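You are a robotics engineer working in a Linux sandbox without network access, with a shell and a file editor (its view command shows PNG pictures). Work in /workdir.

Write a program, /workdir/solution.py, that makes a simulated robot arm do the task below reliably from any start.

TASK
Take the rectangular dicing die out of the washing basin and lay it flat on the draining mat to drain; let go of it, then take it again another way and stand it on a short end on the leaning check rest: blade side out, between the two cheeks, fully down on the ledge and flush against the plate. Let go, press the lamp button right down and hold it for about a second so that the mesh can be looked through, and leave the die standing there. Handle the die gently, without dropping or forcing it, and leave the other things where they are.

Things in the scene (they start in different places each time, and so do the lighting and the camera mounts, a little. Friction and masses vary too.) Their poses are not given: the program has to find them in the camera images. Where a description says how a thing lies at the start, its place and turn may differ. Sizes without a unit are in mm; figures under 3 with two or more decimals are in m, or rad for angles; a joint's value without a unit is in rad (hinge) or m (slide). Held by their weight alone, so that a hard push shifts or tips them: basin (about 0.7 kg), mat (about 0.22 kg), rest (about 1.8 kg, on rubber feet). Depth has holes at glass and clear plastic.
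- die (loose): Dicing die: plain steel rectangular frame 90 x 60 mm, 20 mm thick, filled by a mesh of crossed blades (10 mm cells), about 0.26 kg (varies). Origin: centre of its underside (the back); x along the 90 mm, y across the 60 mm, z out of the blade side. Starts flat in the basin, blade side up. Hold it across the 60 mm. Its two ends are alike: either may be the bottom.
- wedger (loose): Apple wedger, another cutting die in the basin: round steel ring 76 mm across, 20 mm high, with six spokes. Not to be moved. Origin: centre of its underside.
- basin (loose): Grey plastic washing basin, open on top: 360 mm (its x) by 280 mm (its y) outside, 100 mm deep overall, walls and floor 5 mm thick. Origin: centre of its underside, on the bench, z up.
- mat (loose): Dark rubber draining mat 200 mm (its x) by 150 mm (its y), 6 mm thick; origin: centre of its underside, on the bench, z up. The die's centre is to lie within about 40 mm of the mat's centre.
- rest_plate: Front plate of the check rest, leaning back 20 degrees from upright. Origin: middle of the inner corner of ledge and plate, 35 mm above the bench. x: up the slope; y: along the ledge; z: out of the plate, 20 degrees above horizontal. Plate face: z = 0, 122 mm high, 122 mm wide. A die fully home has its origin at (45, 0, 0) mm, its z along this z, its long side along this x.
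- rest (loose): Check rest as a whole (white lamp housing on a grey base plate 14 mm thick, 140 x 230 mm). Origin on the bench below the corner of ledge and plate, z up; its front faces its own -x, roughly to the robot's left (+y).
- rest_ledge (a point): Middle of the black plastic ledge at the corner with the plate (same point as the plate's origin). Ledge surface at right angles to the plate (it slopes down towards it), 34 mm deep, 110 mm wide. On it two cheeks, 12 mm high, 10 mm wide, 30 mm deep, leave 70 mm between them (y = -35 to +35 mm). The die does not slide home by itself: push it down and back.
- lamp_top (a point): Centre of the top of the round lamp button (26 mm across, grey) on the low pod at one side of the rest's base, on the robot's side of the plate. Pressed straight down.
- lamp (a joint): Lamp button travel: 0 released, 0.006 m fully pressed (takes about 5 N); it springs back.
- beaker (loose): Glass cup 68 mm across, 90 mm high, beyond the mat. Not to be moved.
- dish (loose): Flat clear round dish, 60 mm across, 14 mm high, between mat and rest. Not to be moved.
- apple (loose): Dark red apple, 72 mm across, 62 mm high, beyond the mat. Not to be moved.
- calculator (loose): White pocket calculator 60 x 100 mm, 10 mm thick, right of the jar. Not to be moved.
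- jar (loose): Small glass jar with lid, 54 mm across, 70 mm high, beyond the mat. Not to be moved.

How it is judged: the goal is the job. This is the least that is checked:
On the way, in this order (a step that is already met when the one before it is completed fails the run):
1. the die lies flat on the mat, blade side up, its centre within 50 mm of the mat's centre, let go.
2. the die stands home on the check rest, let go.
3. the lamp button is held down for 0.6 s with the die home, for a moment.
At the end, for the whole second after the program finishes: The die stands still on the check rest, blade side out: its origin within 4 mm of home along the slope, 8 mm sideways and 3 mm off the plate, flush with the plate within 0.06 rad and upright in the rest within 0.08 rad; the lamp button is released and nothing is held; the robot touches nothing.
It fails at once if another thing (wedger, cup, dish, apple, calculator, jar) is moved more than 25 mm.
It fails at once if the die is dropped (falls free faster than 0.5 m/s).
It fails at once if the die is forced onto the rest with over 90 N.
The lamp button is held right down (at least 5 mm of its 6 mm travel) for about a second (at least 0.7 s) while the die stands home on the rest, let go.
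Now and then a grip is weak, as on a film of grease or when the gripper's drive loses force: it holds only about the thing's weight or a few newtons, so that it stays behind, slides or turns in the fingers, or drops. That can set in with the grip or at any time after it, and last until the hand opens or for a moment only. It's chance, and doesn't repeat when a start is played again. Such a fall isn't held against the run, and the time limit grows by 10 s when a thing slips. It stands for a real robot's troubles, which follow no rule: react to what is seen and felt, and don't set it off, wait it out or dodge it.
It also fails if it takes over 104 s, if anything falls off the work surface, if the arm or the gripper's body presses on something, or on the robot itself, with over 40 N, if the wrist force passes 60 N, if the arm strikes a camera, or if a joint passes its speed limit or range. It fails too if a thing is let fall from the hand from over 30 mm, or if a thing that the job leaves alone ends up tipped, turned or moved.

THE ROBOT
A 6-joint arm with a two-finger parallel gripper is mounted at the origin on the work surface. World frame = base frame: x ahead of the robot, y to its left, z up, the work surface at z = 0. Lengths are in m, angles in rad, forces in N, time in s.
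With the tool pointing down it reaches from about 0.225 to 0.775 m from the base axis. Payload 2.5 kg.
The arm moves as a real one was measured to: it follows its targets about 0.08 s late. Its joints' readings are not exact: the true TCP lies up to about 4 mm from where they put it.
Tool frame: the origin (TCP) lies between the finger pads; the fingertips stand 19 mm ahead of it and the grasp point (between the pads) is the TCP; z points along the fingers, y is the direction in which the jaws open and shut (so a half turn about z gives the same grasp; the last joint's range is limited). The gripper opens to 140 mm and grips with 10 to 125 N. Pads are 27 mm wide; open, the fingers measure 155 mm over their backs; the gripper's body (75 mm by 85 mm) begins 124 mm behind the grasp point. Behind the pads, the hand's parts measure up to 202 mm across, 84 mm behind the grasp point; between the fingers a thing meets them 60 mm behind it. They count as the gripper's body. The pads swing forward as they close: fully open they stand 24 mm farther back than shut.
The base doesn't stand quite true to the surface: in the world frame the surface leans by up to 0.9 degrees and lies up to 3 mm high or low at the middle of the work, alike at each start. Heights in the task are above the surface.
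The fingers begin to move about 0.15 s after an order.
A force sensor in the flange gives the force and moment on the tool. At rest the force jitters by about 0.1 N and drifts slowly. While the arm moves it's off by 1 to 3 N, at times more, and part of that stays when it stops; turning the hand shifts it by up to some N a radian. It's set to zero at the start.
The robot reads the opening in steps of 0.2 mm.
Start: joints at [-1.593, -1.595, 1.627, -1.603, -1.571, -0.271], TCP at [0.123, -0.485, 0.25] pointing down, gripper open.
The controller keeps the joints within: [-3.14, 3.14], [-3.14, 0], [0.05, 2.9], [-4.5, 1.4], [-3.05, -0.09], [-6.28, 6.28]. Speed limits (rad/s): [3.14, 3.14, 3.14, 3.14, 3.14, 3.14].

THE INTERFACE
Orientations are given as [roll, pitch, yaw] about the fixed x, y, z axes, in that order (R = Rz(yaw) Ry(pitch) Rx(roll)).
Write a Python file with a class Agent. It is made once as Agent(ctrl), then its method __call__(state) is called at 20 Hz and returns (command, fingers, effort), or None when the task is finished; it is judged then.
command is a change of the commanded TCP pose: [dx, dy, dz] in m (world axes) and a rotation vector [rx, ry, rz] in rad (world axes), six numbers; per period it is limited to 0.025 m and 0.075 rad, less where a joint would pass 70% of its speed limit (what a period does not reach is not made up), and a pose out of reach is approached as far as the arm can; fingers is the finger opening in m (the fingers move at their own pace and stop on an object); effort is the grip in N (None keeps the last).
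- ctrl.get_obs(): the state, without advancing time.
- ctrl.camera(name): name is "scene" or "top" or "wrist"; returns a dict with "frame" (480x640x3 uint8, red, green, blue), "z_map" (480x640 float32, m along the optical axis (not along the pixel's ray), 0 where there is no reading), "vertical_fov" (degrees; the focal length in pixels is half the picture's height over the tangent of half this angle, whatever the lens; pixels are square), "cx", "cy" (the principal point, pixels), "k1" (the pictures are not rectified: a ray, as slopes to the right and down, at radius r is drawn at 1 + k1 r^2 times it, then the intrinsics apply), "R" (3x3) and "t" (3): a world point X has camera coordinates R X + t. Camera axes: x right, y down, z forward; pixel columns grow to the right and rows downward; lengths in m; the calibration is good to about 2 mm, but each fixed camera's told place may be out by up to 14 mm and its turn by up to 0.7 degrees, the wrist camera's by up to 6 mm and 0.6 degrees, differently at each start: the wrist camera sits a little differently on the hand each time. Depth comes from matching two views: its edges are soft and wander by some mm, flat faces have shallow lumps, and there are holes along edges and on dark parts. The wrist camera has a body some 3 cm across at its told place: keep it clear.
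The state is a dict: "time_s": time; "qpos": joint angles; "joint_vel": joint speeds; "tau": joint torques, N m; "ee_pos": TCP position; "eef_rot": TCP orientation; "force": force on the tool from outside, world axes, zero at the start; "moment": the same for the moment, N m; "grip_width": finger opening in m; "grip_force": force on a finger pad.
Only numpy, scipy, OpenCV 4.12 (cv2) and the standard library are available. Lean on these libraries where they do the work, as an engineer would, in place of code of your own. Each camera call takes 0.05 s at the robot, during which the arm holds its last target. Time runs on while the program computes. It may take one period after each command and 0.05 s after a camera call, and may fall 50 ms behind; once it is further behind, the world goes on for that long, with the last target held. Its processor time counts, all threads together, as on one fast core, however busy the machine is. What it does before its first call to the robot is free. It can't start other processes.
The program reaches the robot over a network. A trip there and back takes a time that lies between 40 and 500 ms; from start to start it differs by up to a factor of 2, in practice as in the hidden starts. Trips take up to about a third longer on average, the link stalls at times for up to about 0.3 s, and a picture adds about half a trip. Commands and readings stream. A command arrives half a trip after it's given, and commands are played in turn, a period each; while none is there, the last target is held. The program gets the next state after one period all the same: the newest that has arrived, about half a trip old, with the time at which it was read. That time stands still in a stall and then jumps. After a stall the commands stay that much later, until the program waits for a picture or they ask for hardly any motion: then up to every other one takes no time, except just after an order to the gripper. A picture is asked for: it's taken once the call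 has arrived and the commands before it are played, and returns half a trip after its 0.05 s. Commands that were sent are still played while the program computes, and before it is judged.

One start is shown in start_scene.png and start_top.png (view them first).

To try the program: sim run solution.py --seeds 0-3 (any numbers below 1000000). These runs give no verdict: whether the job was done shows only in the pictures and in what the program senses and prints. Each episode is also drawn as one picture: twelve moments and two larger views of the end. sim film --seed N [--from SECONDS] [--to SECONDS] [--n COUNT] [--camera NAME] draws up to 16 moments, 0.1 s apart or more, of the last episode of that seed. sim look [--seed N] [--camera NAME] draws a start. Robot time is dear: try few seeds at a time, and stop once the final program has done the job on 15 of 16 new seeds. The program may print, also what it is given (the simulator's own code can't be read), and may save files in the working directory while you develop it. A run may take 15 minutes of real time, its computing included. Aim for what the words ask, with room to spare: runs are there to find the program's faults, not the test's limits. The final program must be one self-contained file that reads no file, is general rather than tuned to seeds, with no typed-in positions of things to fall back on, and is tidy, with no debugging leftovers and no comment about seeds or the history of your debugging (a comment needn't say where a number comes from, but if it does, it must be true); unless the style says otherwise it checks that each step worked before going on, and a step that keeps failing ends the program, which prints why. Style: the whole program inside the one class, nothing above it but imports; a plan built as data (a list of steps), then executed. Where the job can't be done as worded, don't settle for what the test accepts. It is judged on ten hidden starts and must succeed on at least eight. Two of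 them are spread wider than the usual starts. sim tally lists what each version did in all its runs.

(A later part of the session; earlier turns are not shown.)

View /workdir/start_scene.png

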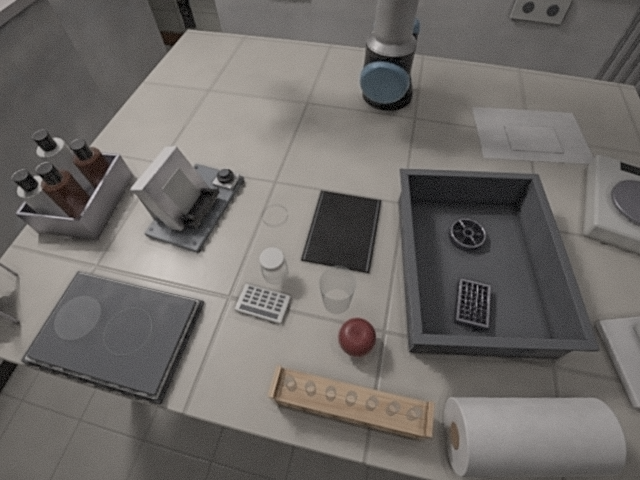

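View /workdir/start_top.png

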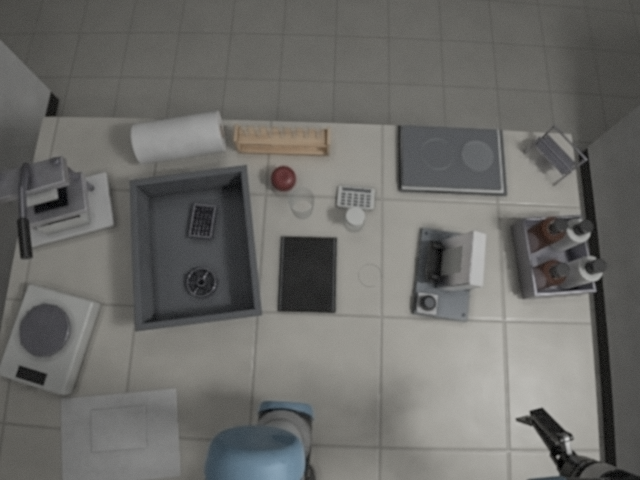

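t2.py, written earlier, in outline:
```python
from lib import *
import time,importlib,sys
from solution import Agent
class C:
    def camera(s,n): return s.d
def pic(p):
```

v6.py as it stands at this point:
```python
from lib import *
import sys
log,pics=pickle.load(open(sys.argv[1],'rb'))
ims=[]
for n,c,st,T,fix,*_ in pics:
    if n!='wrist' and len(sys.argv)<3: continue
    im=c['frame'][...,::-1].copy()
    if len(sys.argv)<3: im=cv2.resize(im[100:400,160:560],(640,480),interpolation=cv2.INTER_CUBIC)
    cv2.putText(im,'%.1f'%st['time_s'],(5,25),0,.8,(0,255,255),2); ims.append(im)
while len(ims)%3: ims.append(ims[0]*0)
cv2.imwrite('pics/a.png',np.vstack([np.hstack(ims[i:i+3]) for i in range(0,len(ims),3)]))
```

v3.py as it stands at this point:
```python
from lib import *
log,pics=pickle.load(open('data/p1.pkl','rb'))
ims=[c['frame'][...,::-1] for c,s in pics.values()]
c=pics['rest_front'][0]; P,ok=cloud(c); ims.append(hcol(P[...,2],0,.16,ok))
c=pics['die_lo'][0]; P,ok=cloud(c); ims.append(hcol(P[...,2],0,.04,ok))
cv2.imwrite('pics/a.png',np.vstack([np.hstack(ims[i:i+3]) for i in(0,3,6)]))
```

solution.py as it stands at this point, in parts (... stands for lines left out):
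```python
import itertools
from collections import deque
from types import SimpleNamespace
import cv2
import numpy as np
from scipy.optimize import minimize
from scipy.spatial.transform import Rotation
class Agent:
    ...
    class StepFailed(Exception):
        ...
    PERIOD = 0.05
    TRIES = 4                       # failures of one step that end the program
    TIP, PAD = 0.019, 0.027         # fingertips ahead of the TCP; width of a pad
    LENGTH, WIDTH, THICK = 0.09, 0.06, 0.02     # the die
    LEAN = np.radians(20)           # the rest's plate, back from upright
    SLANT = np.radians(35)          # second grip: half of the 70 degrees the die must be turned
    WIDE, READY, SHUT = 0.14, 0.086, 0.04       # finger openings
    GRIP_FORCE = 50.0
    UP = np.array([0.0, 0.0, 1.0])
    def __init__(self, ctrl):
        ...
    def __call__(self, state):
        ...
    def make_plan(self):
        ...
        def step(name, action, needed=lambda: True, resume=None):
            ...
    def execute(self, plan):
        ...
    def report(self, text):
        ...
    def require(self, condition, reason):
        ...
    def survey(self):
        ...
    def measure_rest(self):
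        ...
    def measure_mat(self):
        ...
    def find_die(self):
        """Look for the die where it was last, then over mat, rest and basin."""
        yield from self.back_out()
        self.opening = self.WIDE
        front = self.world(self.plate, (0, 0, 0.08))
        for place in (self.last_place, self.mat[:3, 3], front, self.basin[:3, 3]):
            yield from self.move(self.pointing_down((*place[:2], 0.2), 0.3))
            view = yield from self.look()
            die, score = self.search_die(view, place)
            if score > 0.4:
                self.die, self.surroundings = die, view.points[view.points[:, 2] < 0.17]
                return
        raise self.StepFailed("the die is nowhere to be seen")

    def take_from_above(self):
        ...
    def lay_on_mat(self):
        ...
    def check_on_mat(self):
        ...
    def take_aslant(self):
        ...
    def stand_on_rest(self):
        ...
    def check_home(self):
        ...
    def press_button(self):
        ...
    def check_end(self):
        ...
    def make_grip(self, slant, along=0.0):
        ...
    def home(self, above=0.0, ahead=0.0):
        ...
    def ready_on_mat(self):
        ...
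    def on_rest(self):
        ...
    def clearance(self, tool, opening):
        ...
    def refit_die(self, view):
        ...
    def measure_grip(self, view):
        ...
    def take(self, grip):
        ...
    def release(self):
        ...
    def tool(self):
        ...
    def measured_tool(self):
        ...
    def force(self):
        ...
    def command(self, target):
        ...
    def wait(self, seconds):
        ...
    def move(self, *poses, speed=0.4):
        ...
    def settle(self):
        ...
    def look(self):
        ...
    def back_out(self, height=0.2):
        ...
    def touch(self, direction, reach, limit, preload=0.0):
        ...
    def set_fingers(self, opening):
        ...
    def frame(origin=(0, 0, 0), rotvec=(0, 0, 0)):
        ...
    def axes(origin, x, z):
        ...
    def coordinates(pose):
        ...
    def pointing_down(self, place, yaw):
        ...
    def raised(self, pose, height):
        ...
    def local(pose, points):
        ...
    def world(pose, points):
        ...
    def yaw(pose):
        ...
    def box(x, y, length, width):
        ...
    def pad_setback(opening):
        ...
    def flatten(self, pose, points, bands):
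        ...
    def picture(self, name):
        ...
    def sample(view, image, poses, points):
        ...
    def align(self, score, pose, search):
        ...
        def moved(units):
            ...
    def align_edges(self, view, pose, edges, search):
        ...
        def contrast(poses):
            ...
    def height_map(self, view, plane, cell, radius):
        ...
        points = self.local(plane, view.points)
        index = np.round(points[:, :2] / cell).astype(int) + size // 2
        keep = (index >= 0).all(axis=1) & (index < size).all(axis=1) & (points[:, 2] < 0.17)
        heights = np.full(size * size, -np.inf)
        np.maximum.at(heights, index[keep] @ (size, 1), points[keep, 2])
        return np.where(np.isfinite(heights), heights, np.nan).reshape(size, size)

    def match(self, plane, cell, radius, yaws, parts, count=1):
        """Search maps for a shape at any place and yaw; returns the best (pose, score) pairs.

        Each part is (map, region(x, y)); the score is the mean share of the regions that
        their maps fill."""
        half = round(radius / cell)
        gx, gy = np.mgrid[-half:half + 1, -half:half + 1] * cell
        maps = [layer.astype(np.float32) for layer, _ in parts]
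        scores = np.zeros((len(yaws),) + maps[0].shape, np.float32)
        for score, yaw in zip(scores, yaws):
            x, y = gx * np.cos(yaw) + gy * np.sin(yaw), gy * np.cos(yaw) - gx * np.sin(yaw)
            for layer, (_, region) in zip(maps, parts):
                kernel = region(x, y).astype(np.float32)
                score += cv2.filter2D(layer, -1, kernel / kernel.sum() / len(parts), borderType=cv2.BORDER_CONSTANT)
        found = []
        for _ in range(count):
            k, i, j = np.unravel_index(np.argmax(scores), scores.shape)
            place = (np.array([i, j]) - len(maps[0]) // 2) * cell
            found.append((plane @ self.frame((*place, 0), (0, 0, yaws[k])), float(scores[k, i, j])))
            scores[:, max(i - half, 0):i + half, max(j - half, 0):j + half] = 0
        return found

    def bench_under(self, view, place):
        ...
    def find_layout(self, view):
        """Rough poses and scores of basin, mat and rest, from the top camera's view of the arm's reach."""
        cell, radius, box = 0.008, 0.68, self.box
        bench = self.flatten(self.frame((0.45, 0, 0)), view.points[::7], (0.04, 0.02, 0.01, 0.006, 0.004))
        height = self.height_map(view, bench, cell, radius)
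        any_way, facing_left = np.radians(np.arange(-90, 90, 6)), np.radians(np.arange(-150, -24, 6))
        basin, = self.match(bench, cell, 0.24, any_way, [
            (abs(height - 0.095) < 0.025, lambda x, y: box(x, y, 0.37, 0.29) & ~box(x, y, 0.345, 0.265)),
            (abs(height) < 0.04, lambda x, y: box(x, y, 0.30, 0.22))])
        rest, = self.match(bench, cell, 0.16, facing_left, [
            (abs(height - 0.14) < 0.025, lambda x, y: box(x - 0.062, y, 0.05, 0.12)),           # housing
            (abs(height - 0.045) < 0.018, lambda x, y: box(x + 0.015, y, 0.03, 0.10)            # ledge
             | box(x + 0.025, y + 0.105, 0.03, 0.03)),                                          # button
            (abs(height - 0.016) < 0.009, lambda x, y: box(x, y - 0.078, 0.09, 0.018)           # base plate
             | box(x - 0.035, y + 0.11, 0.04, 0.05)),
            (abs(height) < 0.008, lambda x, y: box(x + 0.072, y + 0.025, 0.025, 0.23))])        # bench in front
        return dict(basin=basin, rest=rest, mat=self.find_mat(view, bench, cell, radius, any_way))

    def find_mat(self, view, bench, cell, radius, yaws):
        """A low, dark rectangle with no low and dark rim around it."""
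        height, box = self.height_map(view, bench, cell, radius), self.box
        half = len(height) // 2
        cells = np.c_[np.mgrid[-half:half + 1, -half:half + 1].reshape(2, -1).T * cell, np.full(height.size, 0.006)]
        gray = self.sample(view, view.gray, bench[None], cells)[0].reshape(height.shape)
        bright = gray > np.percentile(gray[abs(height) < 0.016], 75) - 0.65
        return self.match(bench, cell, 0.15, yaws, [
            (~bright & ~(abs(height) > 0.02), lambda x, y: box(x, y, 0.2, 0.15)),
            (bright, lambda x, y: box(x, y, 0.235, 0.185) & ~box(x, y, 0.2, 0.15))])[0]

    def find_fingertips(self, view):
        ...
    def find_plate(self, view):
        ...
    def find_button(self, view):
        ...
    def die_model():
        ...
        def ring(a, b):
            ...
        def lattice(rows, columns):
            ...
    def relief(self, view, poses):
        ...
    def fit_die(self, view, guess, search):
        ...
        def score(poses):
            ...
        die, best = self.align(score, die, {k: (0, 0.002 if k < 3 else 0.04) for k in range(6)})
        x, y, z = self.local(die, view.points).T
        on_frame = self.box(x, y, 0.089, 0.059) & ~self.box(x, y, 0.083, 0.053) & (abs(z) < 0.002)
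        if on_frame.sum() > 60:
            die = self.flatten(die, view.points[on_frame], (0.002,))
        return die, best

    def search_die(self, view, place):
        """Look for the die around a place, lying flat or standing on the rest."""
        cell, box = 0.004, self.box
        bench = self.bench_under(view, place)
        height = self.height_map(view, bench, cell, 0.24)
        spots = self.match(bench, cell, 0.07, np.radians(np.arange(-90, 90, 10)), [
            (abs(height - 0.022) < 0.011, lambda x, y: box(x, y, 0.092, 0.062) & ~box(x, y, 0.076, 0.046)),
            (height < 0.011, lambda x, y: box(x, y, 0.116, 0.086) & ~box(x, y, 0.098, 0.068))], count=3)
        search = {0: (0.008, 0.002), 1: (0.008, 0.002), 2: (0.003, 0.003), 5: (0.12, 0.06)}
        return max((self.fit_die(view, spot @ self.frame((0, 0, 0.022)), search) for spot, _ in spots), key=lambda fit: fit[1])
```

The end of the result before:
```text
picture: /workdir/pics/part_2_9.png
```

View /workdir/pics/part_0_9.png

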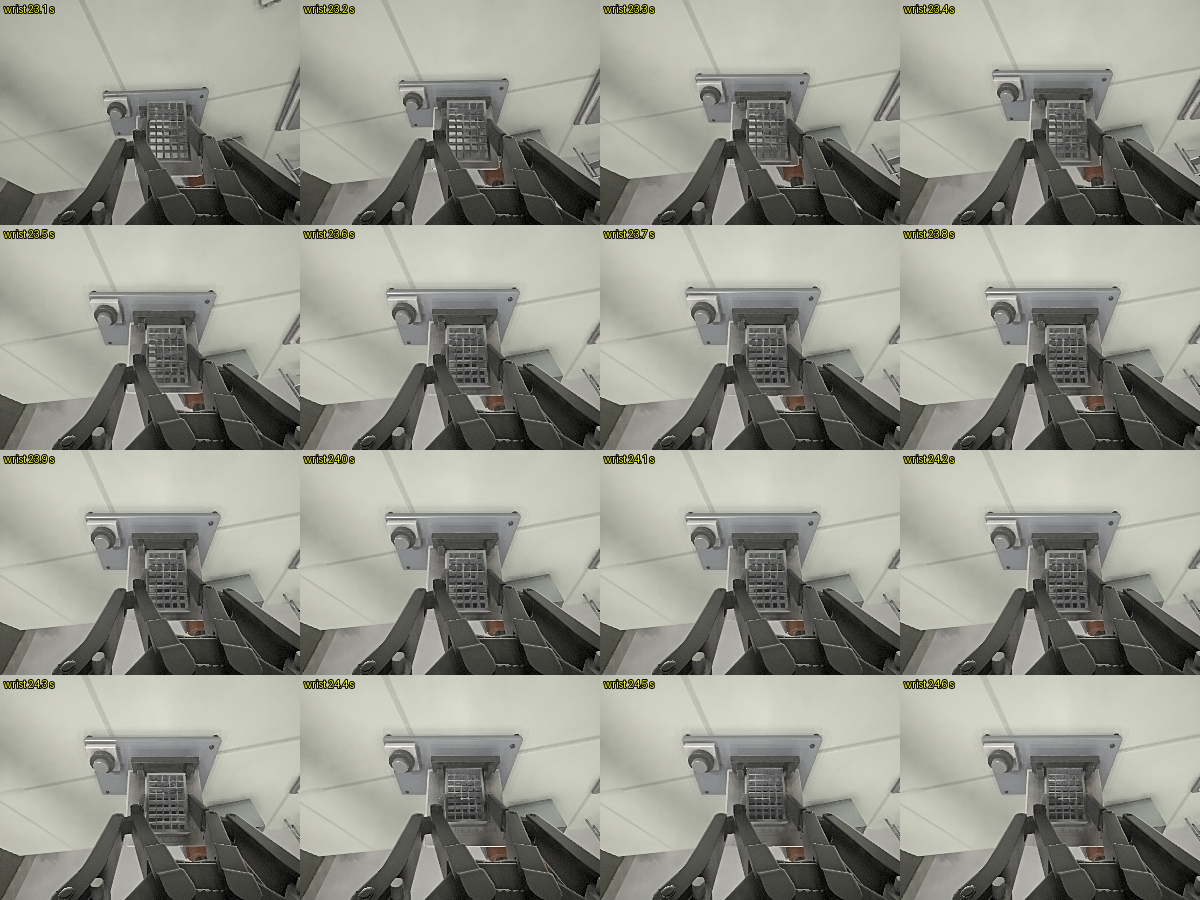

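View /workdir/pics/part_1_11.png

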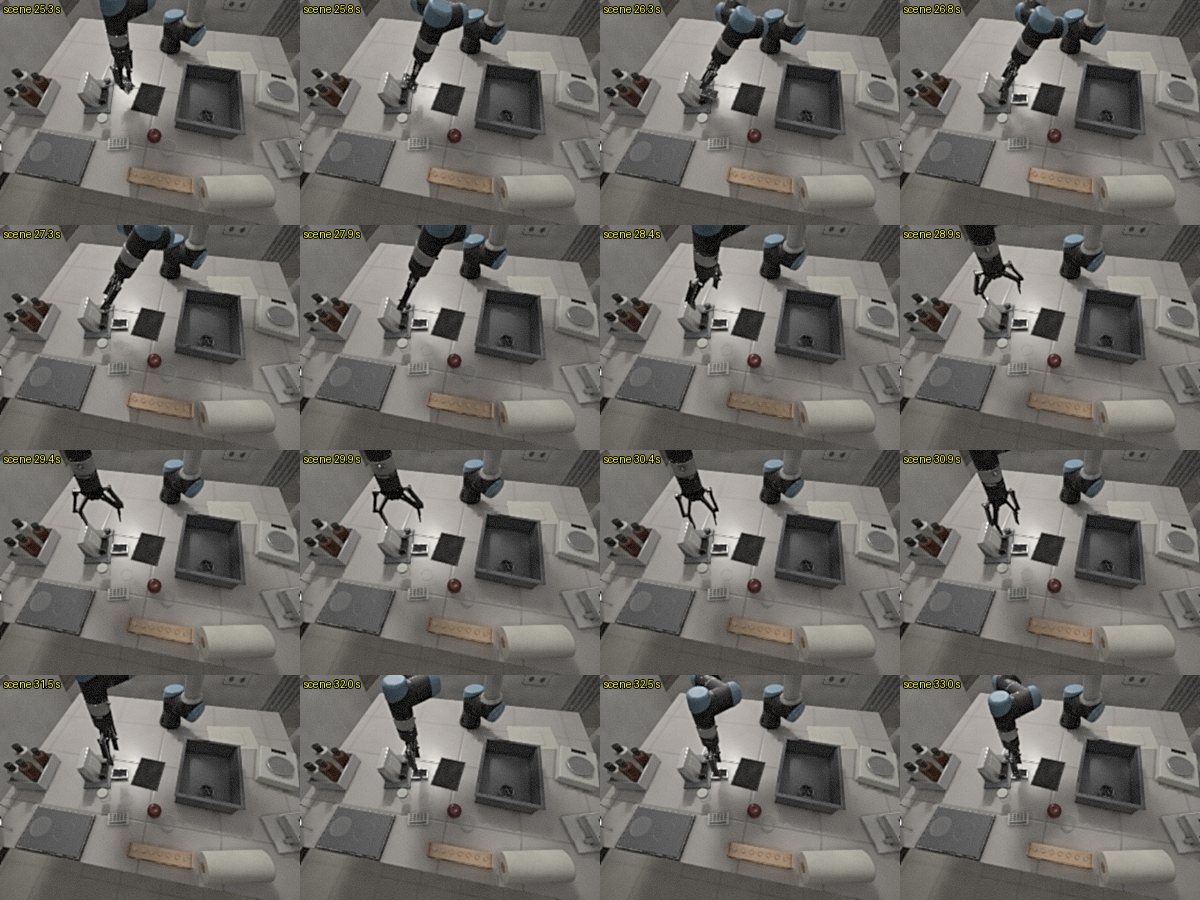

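```bash
cd /workdir; cat > v8.py <<'E'
from t2 import *
rows=[]
for f in sys.argv[1:]:
    log,pics=pickle.load(open(f,'rb')); r=[]
    for p in pics:
        if p[0]!='wrist' or p[5]['mat'] is None or p[2]['time_s']<7.5: continue
        v=pic(p); c=p[1]; k=p[5]
        if p[2]['grip_width']>.13:
            try: d,s=A.search_die(v,k['last'])
            except Exception: continue
        elif p[2]['grip_width']<.062: d,s=A.fit_die(v,A.measured_tool()@inv(k['grip']),{0:(.01,.002)})
        else: d,s=A.fit_die(v,k['die'],{0: (0.012, 0.002), 1: (0.008, 0.002), 2: (0.006, 0.003),4: (0.07, 0.07), 5: (0.07, 0.07)})
        if s<.35: continue
        seen,ex=A.sample(v,v.depth,d[None],A.die_points[1]); 
        print(f,round(p[2]['time_s'],1),round(s,2),'blades',np.median(seen-ex).round(4),'dist',ex.mean().round(3))
        g=np.mgrid[-55:55:.3,-40:40:.3]; pts=np.c_[g.reshape(2,-1).T/1000,np.zeros(g[0].size)]
        uv=proj(dict(c,R=v.camera[:3,:3].T,t=-v.camera[:3,:3].T@v.camera[:3,3]),A.world(d,pts)).reshape(*g[0].shape,2).astype(np.float32)
        im=cv2.remap(c['frame'][...,::-1].copy(),uv[...,0],uv[...,1],cv2.INTER_CUBIC); cv2.putText(im,'%.1f'%p[2]['time_s'],(5,25),0,.8,(0,255,255),2); r.append(im)
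    r+=[r[0]*0]*(14-len(r)); rows+=[np.hstack(r[:7]),np.hstack(r[7:14])]
cv2.imwrite('pics/a.png',np.vstack(rows))
E
python3 v8.py data/r21824195.pkl data/r21823650.pkl
```

View /workdir/pics/a.png

```text
data/r21824195.pkl 9.7 0.91 blades 0.0028 dist 0.408
data/r21824195.pkl 11.9 0.84 blades 0.0019 dist 0.269
data/r21824195.pkl 16.5 0.64 blades 0.002 dist 0.221
data/r21824195.pkl 21.9 0.94 blades 0.0024 dist 0.273
data/r21824195.pkl 29.6 0.79 blades 0.004 dist 0.396
data/r21824195.pkl 32.4 0.86 blades 0.0025 dist 0.262
data/r21824195.pkl 36.6 0.67 blades 0.0029 dist 0.216
data/r21824195.pkl 41.6 0.94 blades 0.0023 dist 0.272
data/r21824195.pkl 46.5 0.63 blades 0.003 dist 0.222
data/r21824195.pkl 52.9 0.79 blades 0.0026 dist 0.272
data/r21824195.pkl 61.5 0.78 blades 0.0028 dist 0.278
data/r21823650.pkl 7.5 0.82 blades 0.0018 dist 0.33
data/r21823650.pkl 9.8 0.94 blades 0.0027 dist 0.409
data/r21823650.pkl 11.7 0.96 blades 0.003 dist 0.259
data/r21823650.pkl 15.7 0.73 blades 0.0027 dist 0.212
data/r21823650.pkl 20.5 0.96 blades 0.0024 dist 0.269
data/r21823650.pkl 27.3 0.84 blades 0.0029 dist 0.405
data/r21823650.pkl 29.3 0.62 blades 0.0018 dist 0.277
data/r21823650.pkl 33.2 0.49 blades 0.0022 dist 0.232
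data/r21823650.pkl 37.6 0.95 blades 0.0028 dist 0.272
data/r21823650.pkl 42.4 0.71 blades 0.0027 dist 0.217
data/r21823650.pkl 48.6 0.81 blades 0.0025 dist 0.267
data/r21823650.pkl 56.8 0.81 blades 0.0024 dist 0.273
```

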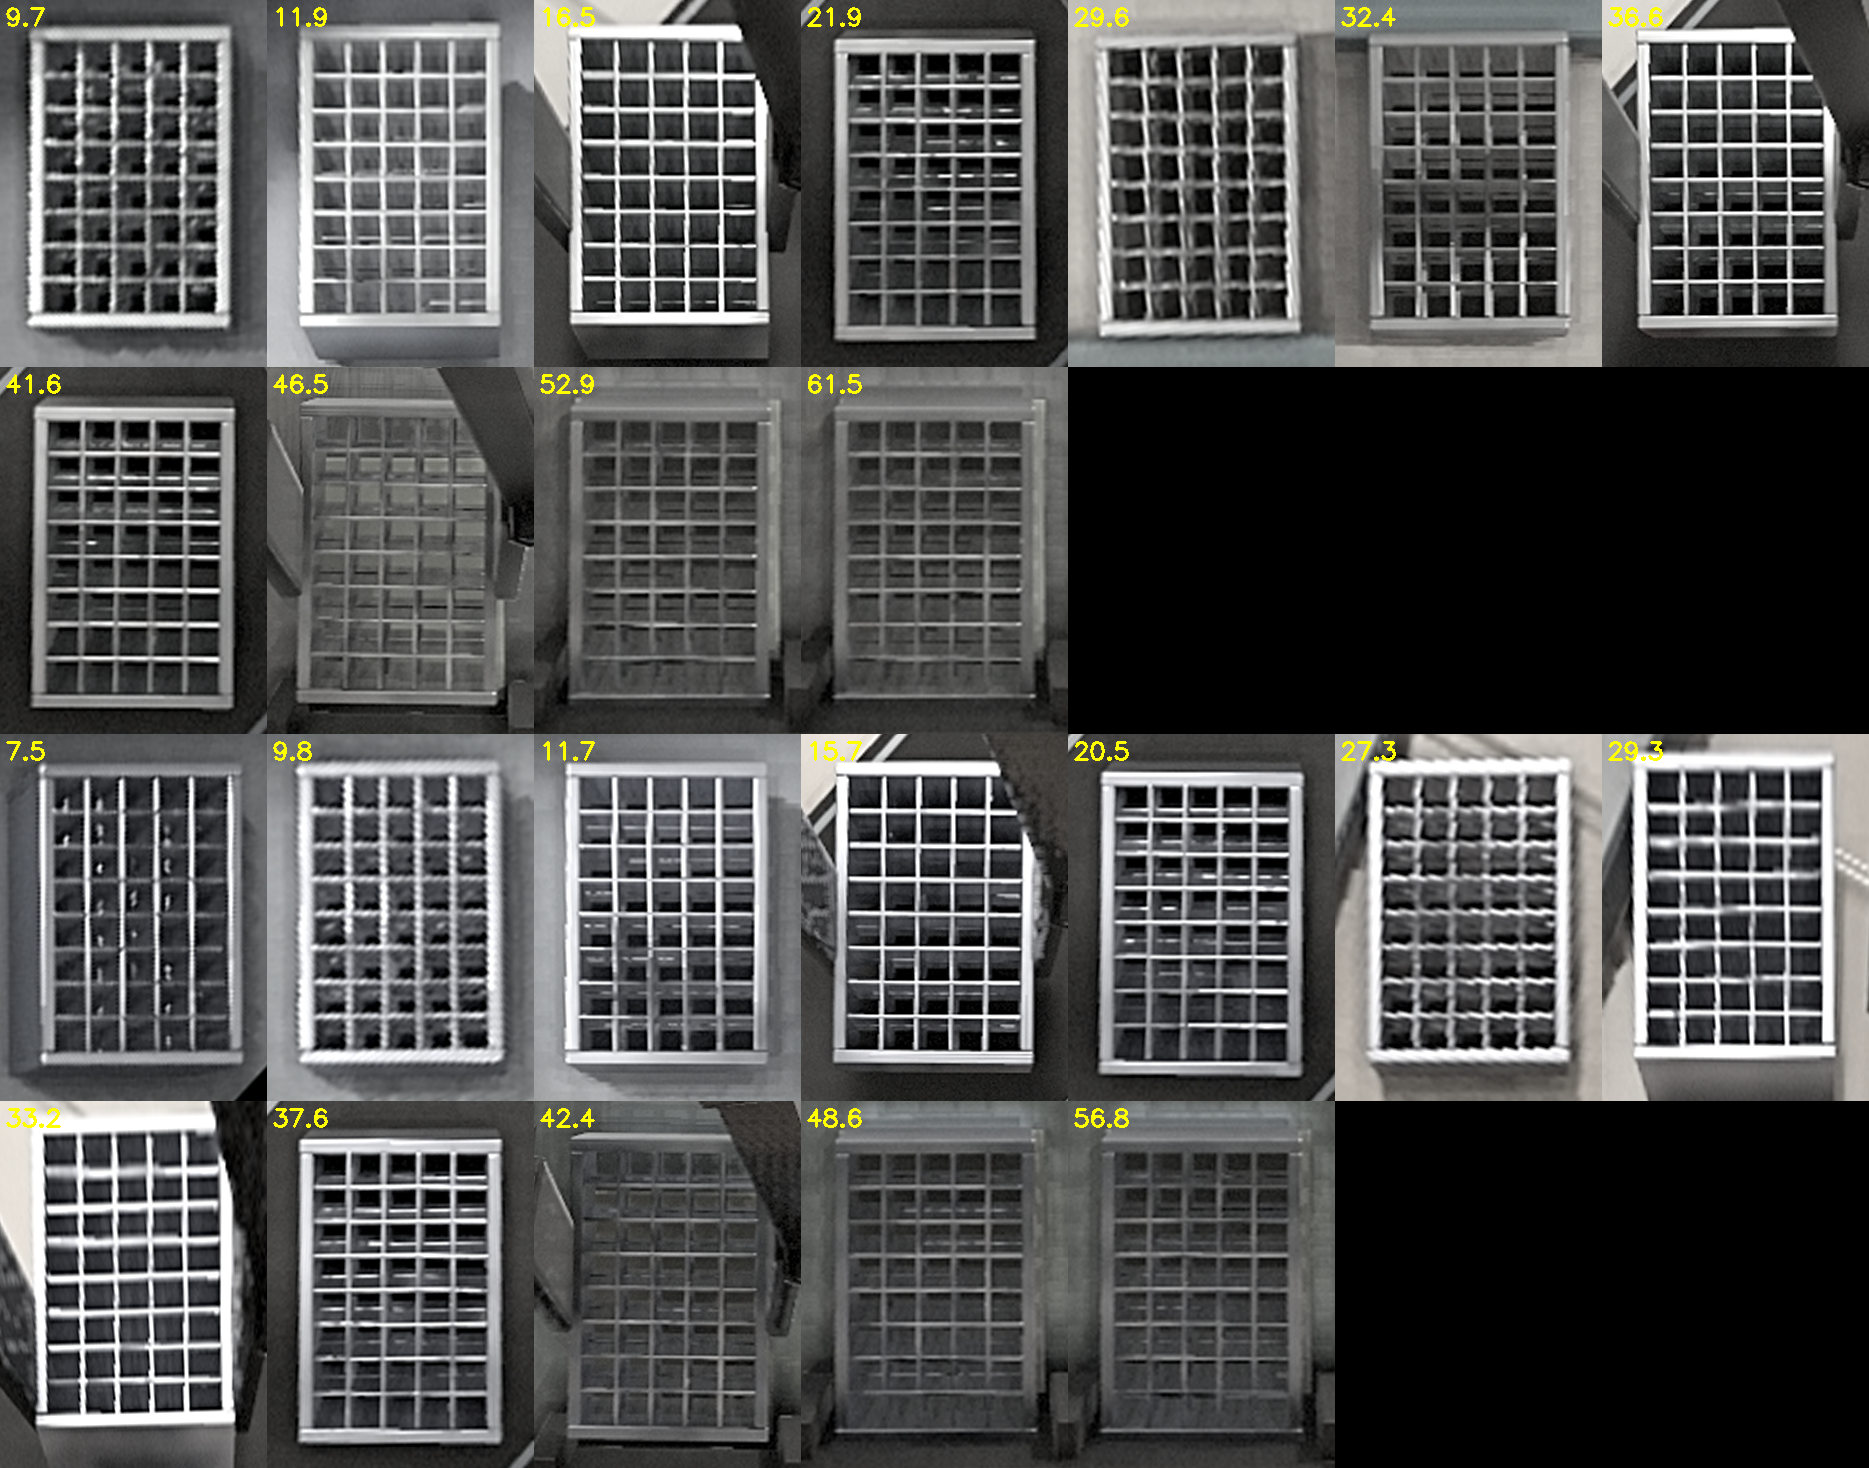

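```bash
cd /workdir; sim film --seed 11 --from 25.7 --to 26.8 --n 12 --camera wrist
```

View /workdir/pics/part_3_11.png

```text
picture: /workdir/pics/part_3_11.png
```

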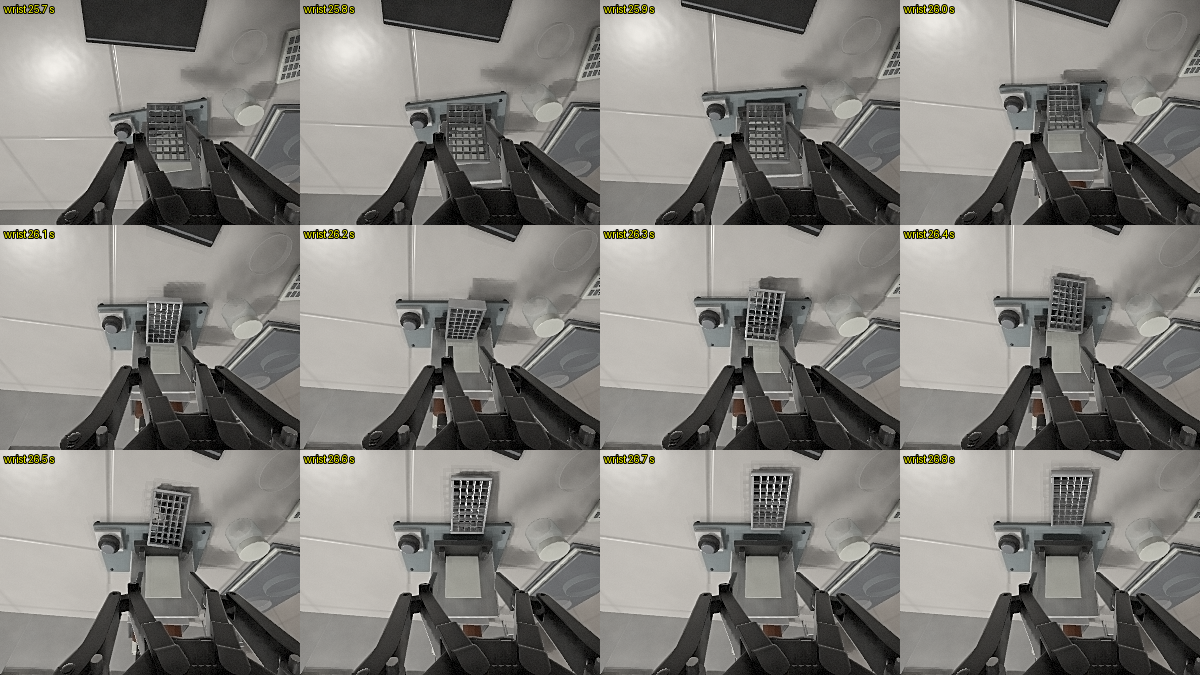

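```bash
cd /workdir; python3 - <<'E'
s=open('solution.py').read()
i=s.index("    def search_die(")
s=s[:i]+'''    def search_die(self, view):
        """Look for the die's mesh, lying or leaning, wherever the depth is most pitted."""
        bars = cv2.morphologyEx(view.depth, cv2.MORPH_OPEN, np.ones((11, 11), np.uint8))
        surface = self.world(view.camera, self.rays["wrist"] * bars[::2, ::2].reshape(-1, 1))
        pits = np.clip(view.depth - bars, 0.002, 0.008)[::2, ::2] - 0.002
        pits[(view.depth[::2, ::2] > 1) | (abs(surface[:, 2] - 0.06) > 0.07).reshape(pits.shape)] = 0
        density = cv2.GaussianBlur(pits, (0, 0), 9)
        best = (None, 0.0)
        for _ in range(4):
            row, column = np.unravel_index(np.argmax(density), density.shape)
            cv2.circle(density, (int(column), int(row)), 22, 0, -1)
            centre = surface[row * density.shape[1] + column]
            patch = surface[np.linalg.norm(surface - centre, axis=1) < 0.022]
            if len(patch) < 30:
                continue
            normal = np.linalg.svd(patch - patch.mean(axis=0), full_matrices=False)[2][2]
            face = self.axes(patch.mean(axis=0), (1, 0, 0), normal * np.sign(normal @ (view.camera[:3, 3] - centre)))
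            fit = self.fit_die(view, face @ self.frame((0, 0, 0.001)), {0: (0.021, 0.003), 1: (0.021, 0.003), 5: (1.6, 0.1)})
            best = max(best, fit, key=lambda fit: fit[1])
            if best[1] > 0.6:
                break
        return best
'''
s=s.replace("self.search_die(view, place)","self.search_die(view)")
s=s.replace('''yaws, parts, count=1):
        """Search maps for a shape at any place and yaw; returns the best (pose, score) pairs.''','''yaws, parts):
        """Search maps for a shape at any place and yaw; returns the best pose and its score.''')
s=s.replace('''        found = []
        for _ in range(count):
            k, i, j = np.unravel_index(np.argmax(scores), scores.shape)
            place = (np.array([i, j]) - len(maps[0]) // 2) * cell
            found.append((plane @ self.frame((*place, 0), (0, 0, yaws[k])), float(scores[k, i, j])))
            scores[:, max(i - half, 0):i + half, max(j - half, 0):j + half] = 0
        return found
''','''        k, i, j = np.unravel_index(np.argmax(scores), scores.shape)
        place = (np.array([i, j]) - len(maps[0]) // 2) * cell
        return plane @ self.frame((*place, 0), (0, 0, yaws[k])), float(scores[k, i, j])
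''').replace("basin, = self.match","basin = self.match").replace("rest, = self.match","rest = self.match").replace("~box(x, y, 0.2, 0.15))])[0]","~box(x, y, 0.2, 0.15))])")
open('solution.py','w').write(s)
E
cat > t3.py <<'E'
from t2 import *
for f in sorted(glob.glob('data/r*.pkl'))[2:]:
    log,pics=pickle.load(open(f,'rb')); o=[]
    for p in pics:
        if p[0]!='wrist' or p[2]['grip_width']<.07: continue
        v=pic(p); t=time.time(); d,s=A.search_die(v); o.append('%.0fs:%.2f(%.2f,%.0f°)'%(p[2]['time_s'],s,time.time()-t,np.degrees(np.arccos(d[2,2])) if s else 0))
    print(f,*o)
E
python3 t3.py
cat > flip.txt <<'E'


_B=Agent
class Agent(_B):
    def make_plan(s):
        p=super().make_plan()[:7]
        return p+[dict(name='flip',action=s.flip,needed=lambda:True,resume='flip')]
    def flip(s):
        F=s.frame; G=s.make_grip(np.pi/4)
        yield from s.move(s.die@G@F((0,0,-.04)))
        yield from s.take(G)
        stand=s.mat@F((0,0,.045),(0,np.pi/2,0))@F((0,0,.01))
        yield from s.move(s.raised(s.tool(),.05),s.raised(stand@G,.03),s.raised(stand@G,.004))
        yield from s.touch(-s.UP,.012,3); yield from s.release()
        back=s.die@F((0,0,-.02),(0,np.pi,0)); G=s.make_grip(-np.pi/4)
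        yield from s.move(s.tool()@F((0,0,-.06)),s.pointing_down(s.mat[:3,3]+[0,0,.16],s.yaw(s.mat)),back@G@F((0,0,-.05)))
        yield from s.look(); s.die=back
        yield from s.take(G)
        spot=s.mat@F((0,0,.02))
        yield from s.move(s.raised(s.tool(),.03),s.raised(spot@G,.03))
        yield from s.look()
        yield from s.move(s.raised(spot@G,.005))
        yield from s.touch(-s.UP,.012,3); yield from s.release()
        yield from s.move(s.raised(s.tool(),.05),spot@s.make_grip(0)@F((0,0,-.05))); yield from s.look()
        yield from s.move(spot@s.make_grip(s.SLANT)@F((0,0,-.05))); yield from s.look()
        s.opening=.14
        yield from s.move(s.pointing_down(s.mat[:3,3]+[0,0,.2],.3)); yield from s.look()
E
cat solution.py dbg.txt flip.txt > dev.py; sim run dev.py --seeds 12-12; python3 v6.py $(ls -t data/r*.pkl|head -1)
```

View /workdir/pics/a.png

```text
data/r21799112.pkl 0s:0.28(0.45,96°) 4s:0.27(0.50,4°) 6s:0.30(0.57,3°) 8s:0.86(0.14,3°) 10s:0.95(0.13,0°) 19s:0.92(0.22,1°) 29s:0.83(0.15,71°) 38s:0.69(0.16,73°)
data/r21799492.pkl 0s:0.28(0.45,96°) 5s:0.22(0.51,10°) 7s:0.31(0.42,26°) 9s:0.86(0.11,3°) 11s:0.93(0.12,1°) 21s:0.92(0.11,1°) 32s:0.81(0.11,71°) 40s:0.77(0.12,71°)
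data/r21799503.pkl 0s:0.31(0.34,92°) 5s:0.16(0.21,27°) 7s:0.23(0.37,12°) 9s:0.93(0.12,1°) 12s:0.92(0.14,0°) 21s:0.95(0.13,1°) 31s:0.80(0.15,71°) 40s:0.80(0.14,70°)
data/r21799775.pkl 0s:0.32(0.52,13°) 5s:0.20(0.46,37°) 7s:0.29(0.33,6°) 9s:0.92(0.07,3°) 11s:0.92(0.08,1°) 21s:0.93(0.09,1°) 33s:0.80(0.09,71°) 42s:0.76(0.06,70°)
data/r21807542.pkl 0s:0.29(0.45,90°) 5s:0.26(0.35,4°) 6s:0.40(0.37,5°) 9s:0.86(0.15,3°) 11s:0.95(0.14,1°) 19s:0.86(0.15,2°) 30s:0.80(0.10,71°) 38s:0.81(0.12,71°)
data/r21807926.pkl 0s:0.29(0.32,93°) 5s:0.32(0.32,91°) 7s:0.27(0.34,23°) 10s:0.92(0.11,0°) 12s:0.93(0.07,1°) 22s:0.97(0.08,1°) 34s:0.84(0.07,71°) 44s:0.83(0.07,71°)
data/r21821680.pkl 0s:0.31(0.32,16°) 5s:0.26(0.55,8°) 7s:0.28(0.50,7°) 9s:0.85(0.11,3°) 11s:0.97(0.14,1°) 16s:0.84(0.13,2°) 18s:0.91(0.11,1°) 26s:0.94(0.13,1°) 37s:0.78(0.14,72°) 46s:0.81(0.11,71°)
data/r21823650.pkl 0s:0.30(0.35,89°) 5s:0.34(0.37,90°) 8s:0.82(0.10,1°) 10s:0.94(0.09,2°) 12s:0.96(0.11,1°) 21s:0.96(0.09,1°) 27s:0.84(0.08,3°) 29s:0.22(0.37,22°) 38s:0.95(0.09,1°) 49s:0.81(0.09,70°) 57s:0.81(0.13,71°)
data/r21824195.pkl 0s:0.29(0.26,2°) 5s:0.33(0.34,90°) 7s:0.56(0.33,1°) 10s:0.91(0.13,2°) 12s:0.84(0.37,2°) 22s:0.94(0.10,1°) 30s:0.79(0.09,2°) 32s:0.86(0.09,2°) 42s:0.94(0.10,1°) 53s:0.79(0.09,70°) 61s:0.78(0.09,70°)
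seed 12: stopped at 37.12 s: the force at the wrist passed 60 N (37.12 s, 0.44 s of it while the program computed)
  peaks (forces smoothed over 0.04 s; joint_speed as a share of its limit): {'wrist_N': 60.19, 'joint_speed': 0.59}
  printed:
       grip moved [ 0.1 -0.   0.2] [-0.  -0.4 -0. ] F 53
       touch True 4.2 peak 13.7 t 19.0
       touch True 0.1 peak 17.8 t 26.1
     35.9 s  flip: failed, the arm did not reach its target
seed 12 drawn, picture: /workdir/pics/film_22_12.png
1 run
```

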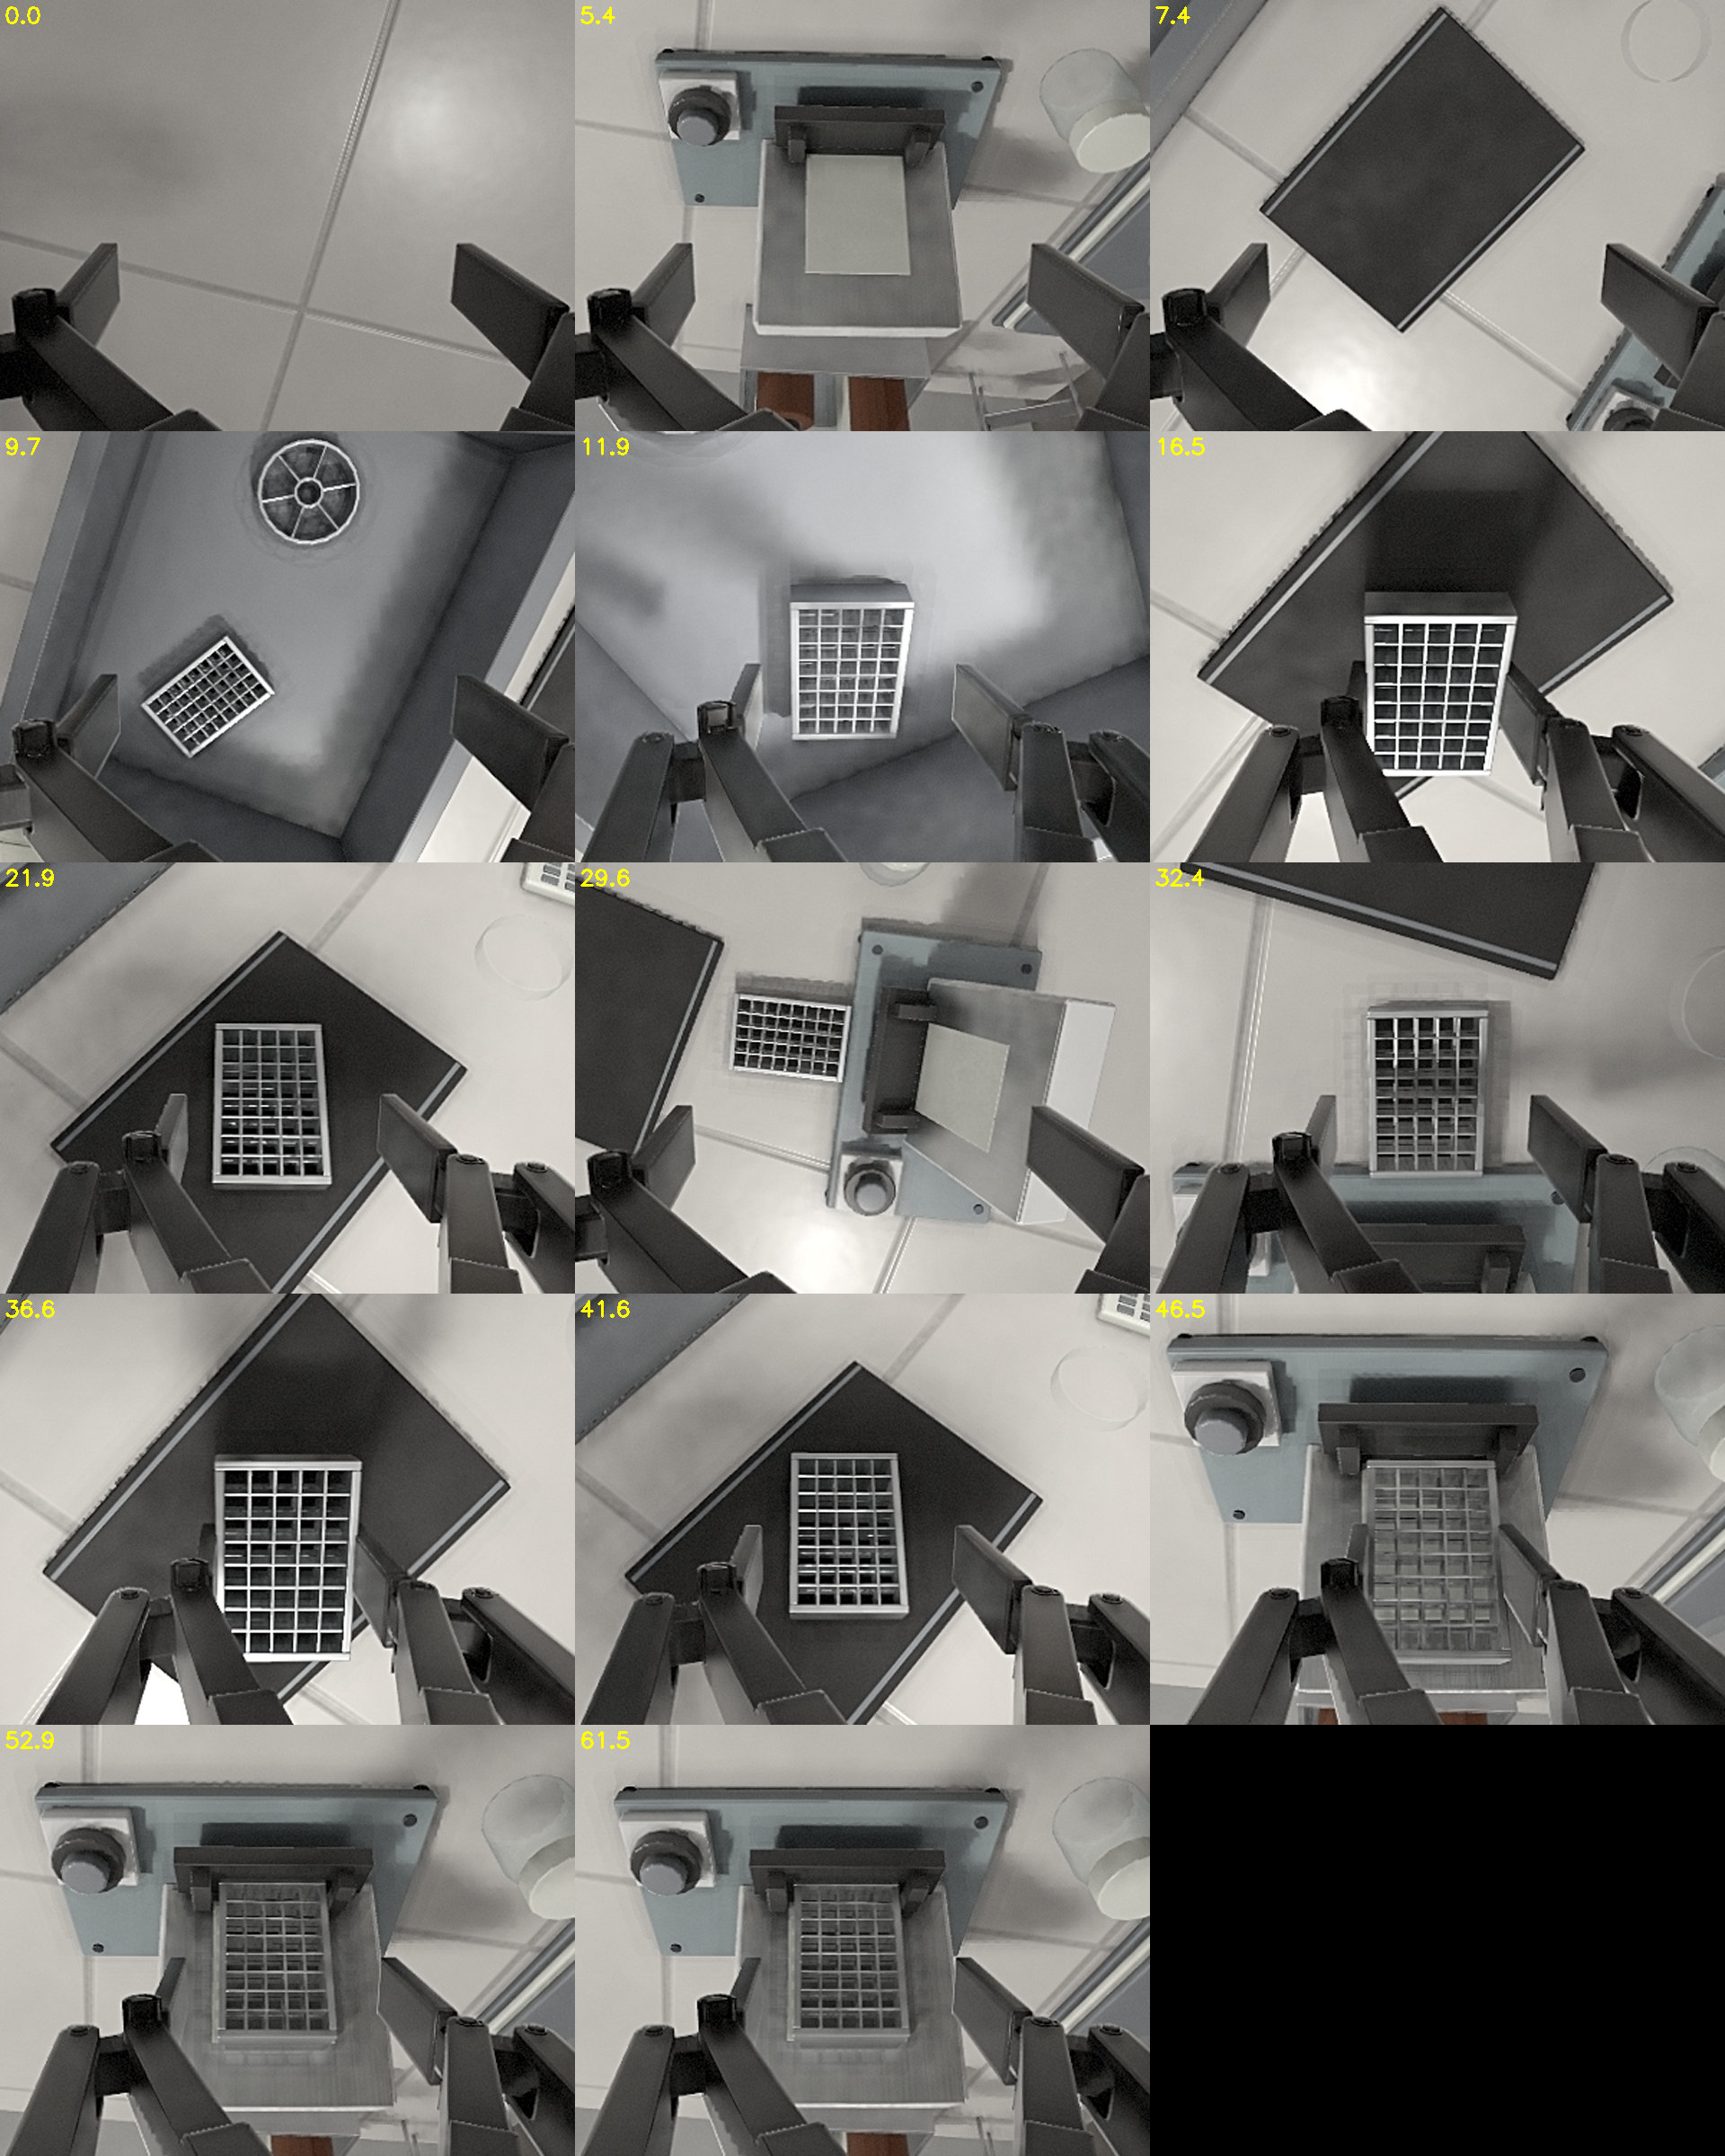

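```bash
cd /workdir; sim film --seed 12 --from 25 --to 37 --n 16 --camera wrist
```

View /workdir/pics/part_4_12.png

View /workdir/pics/film_22_12.png

```text
picture: /workdir/pics/part_4_12.png
```

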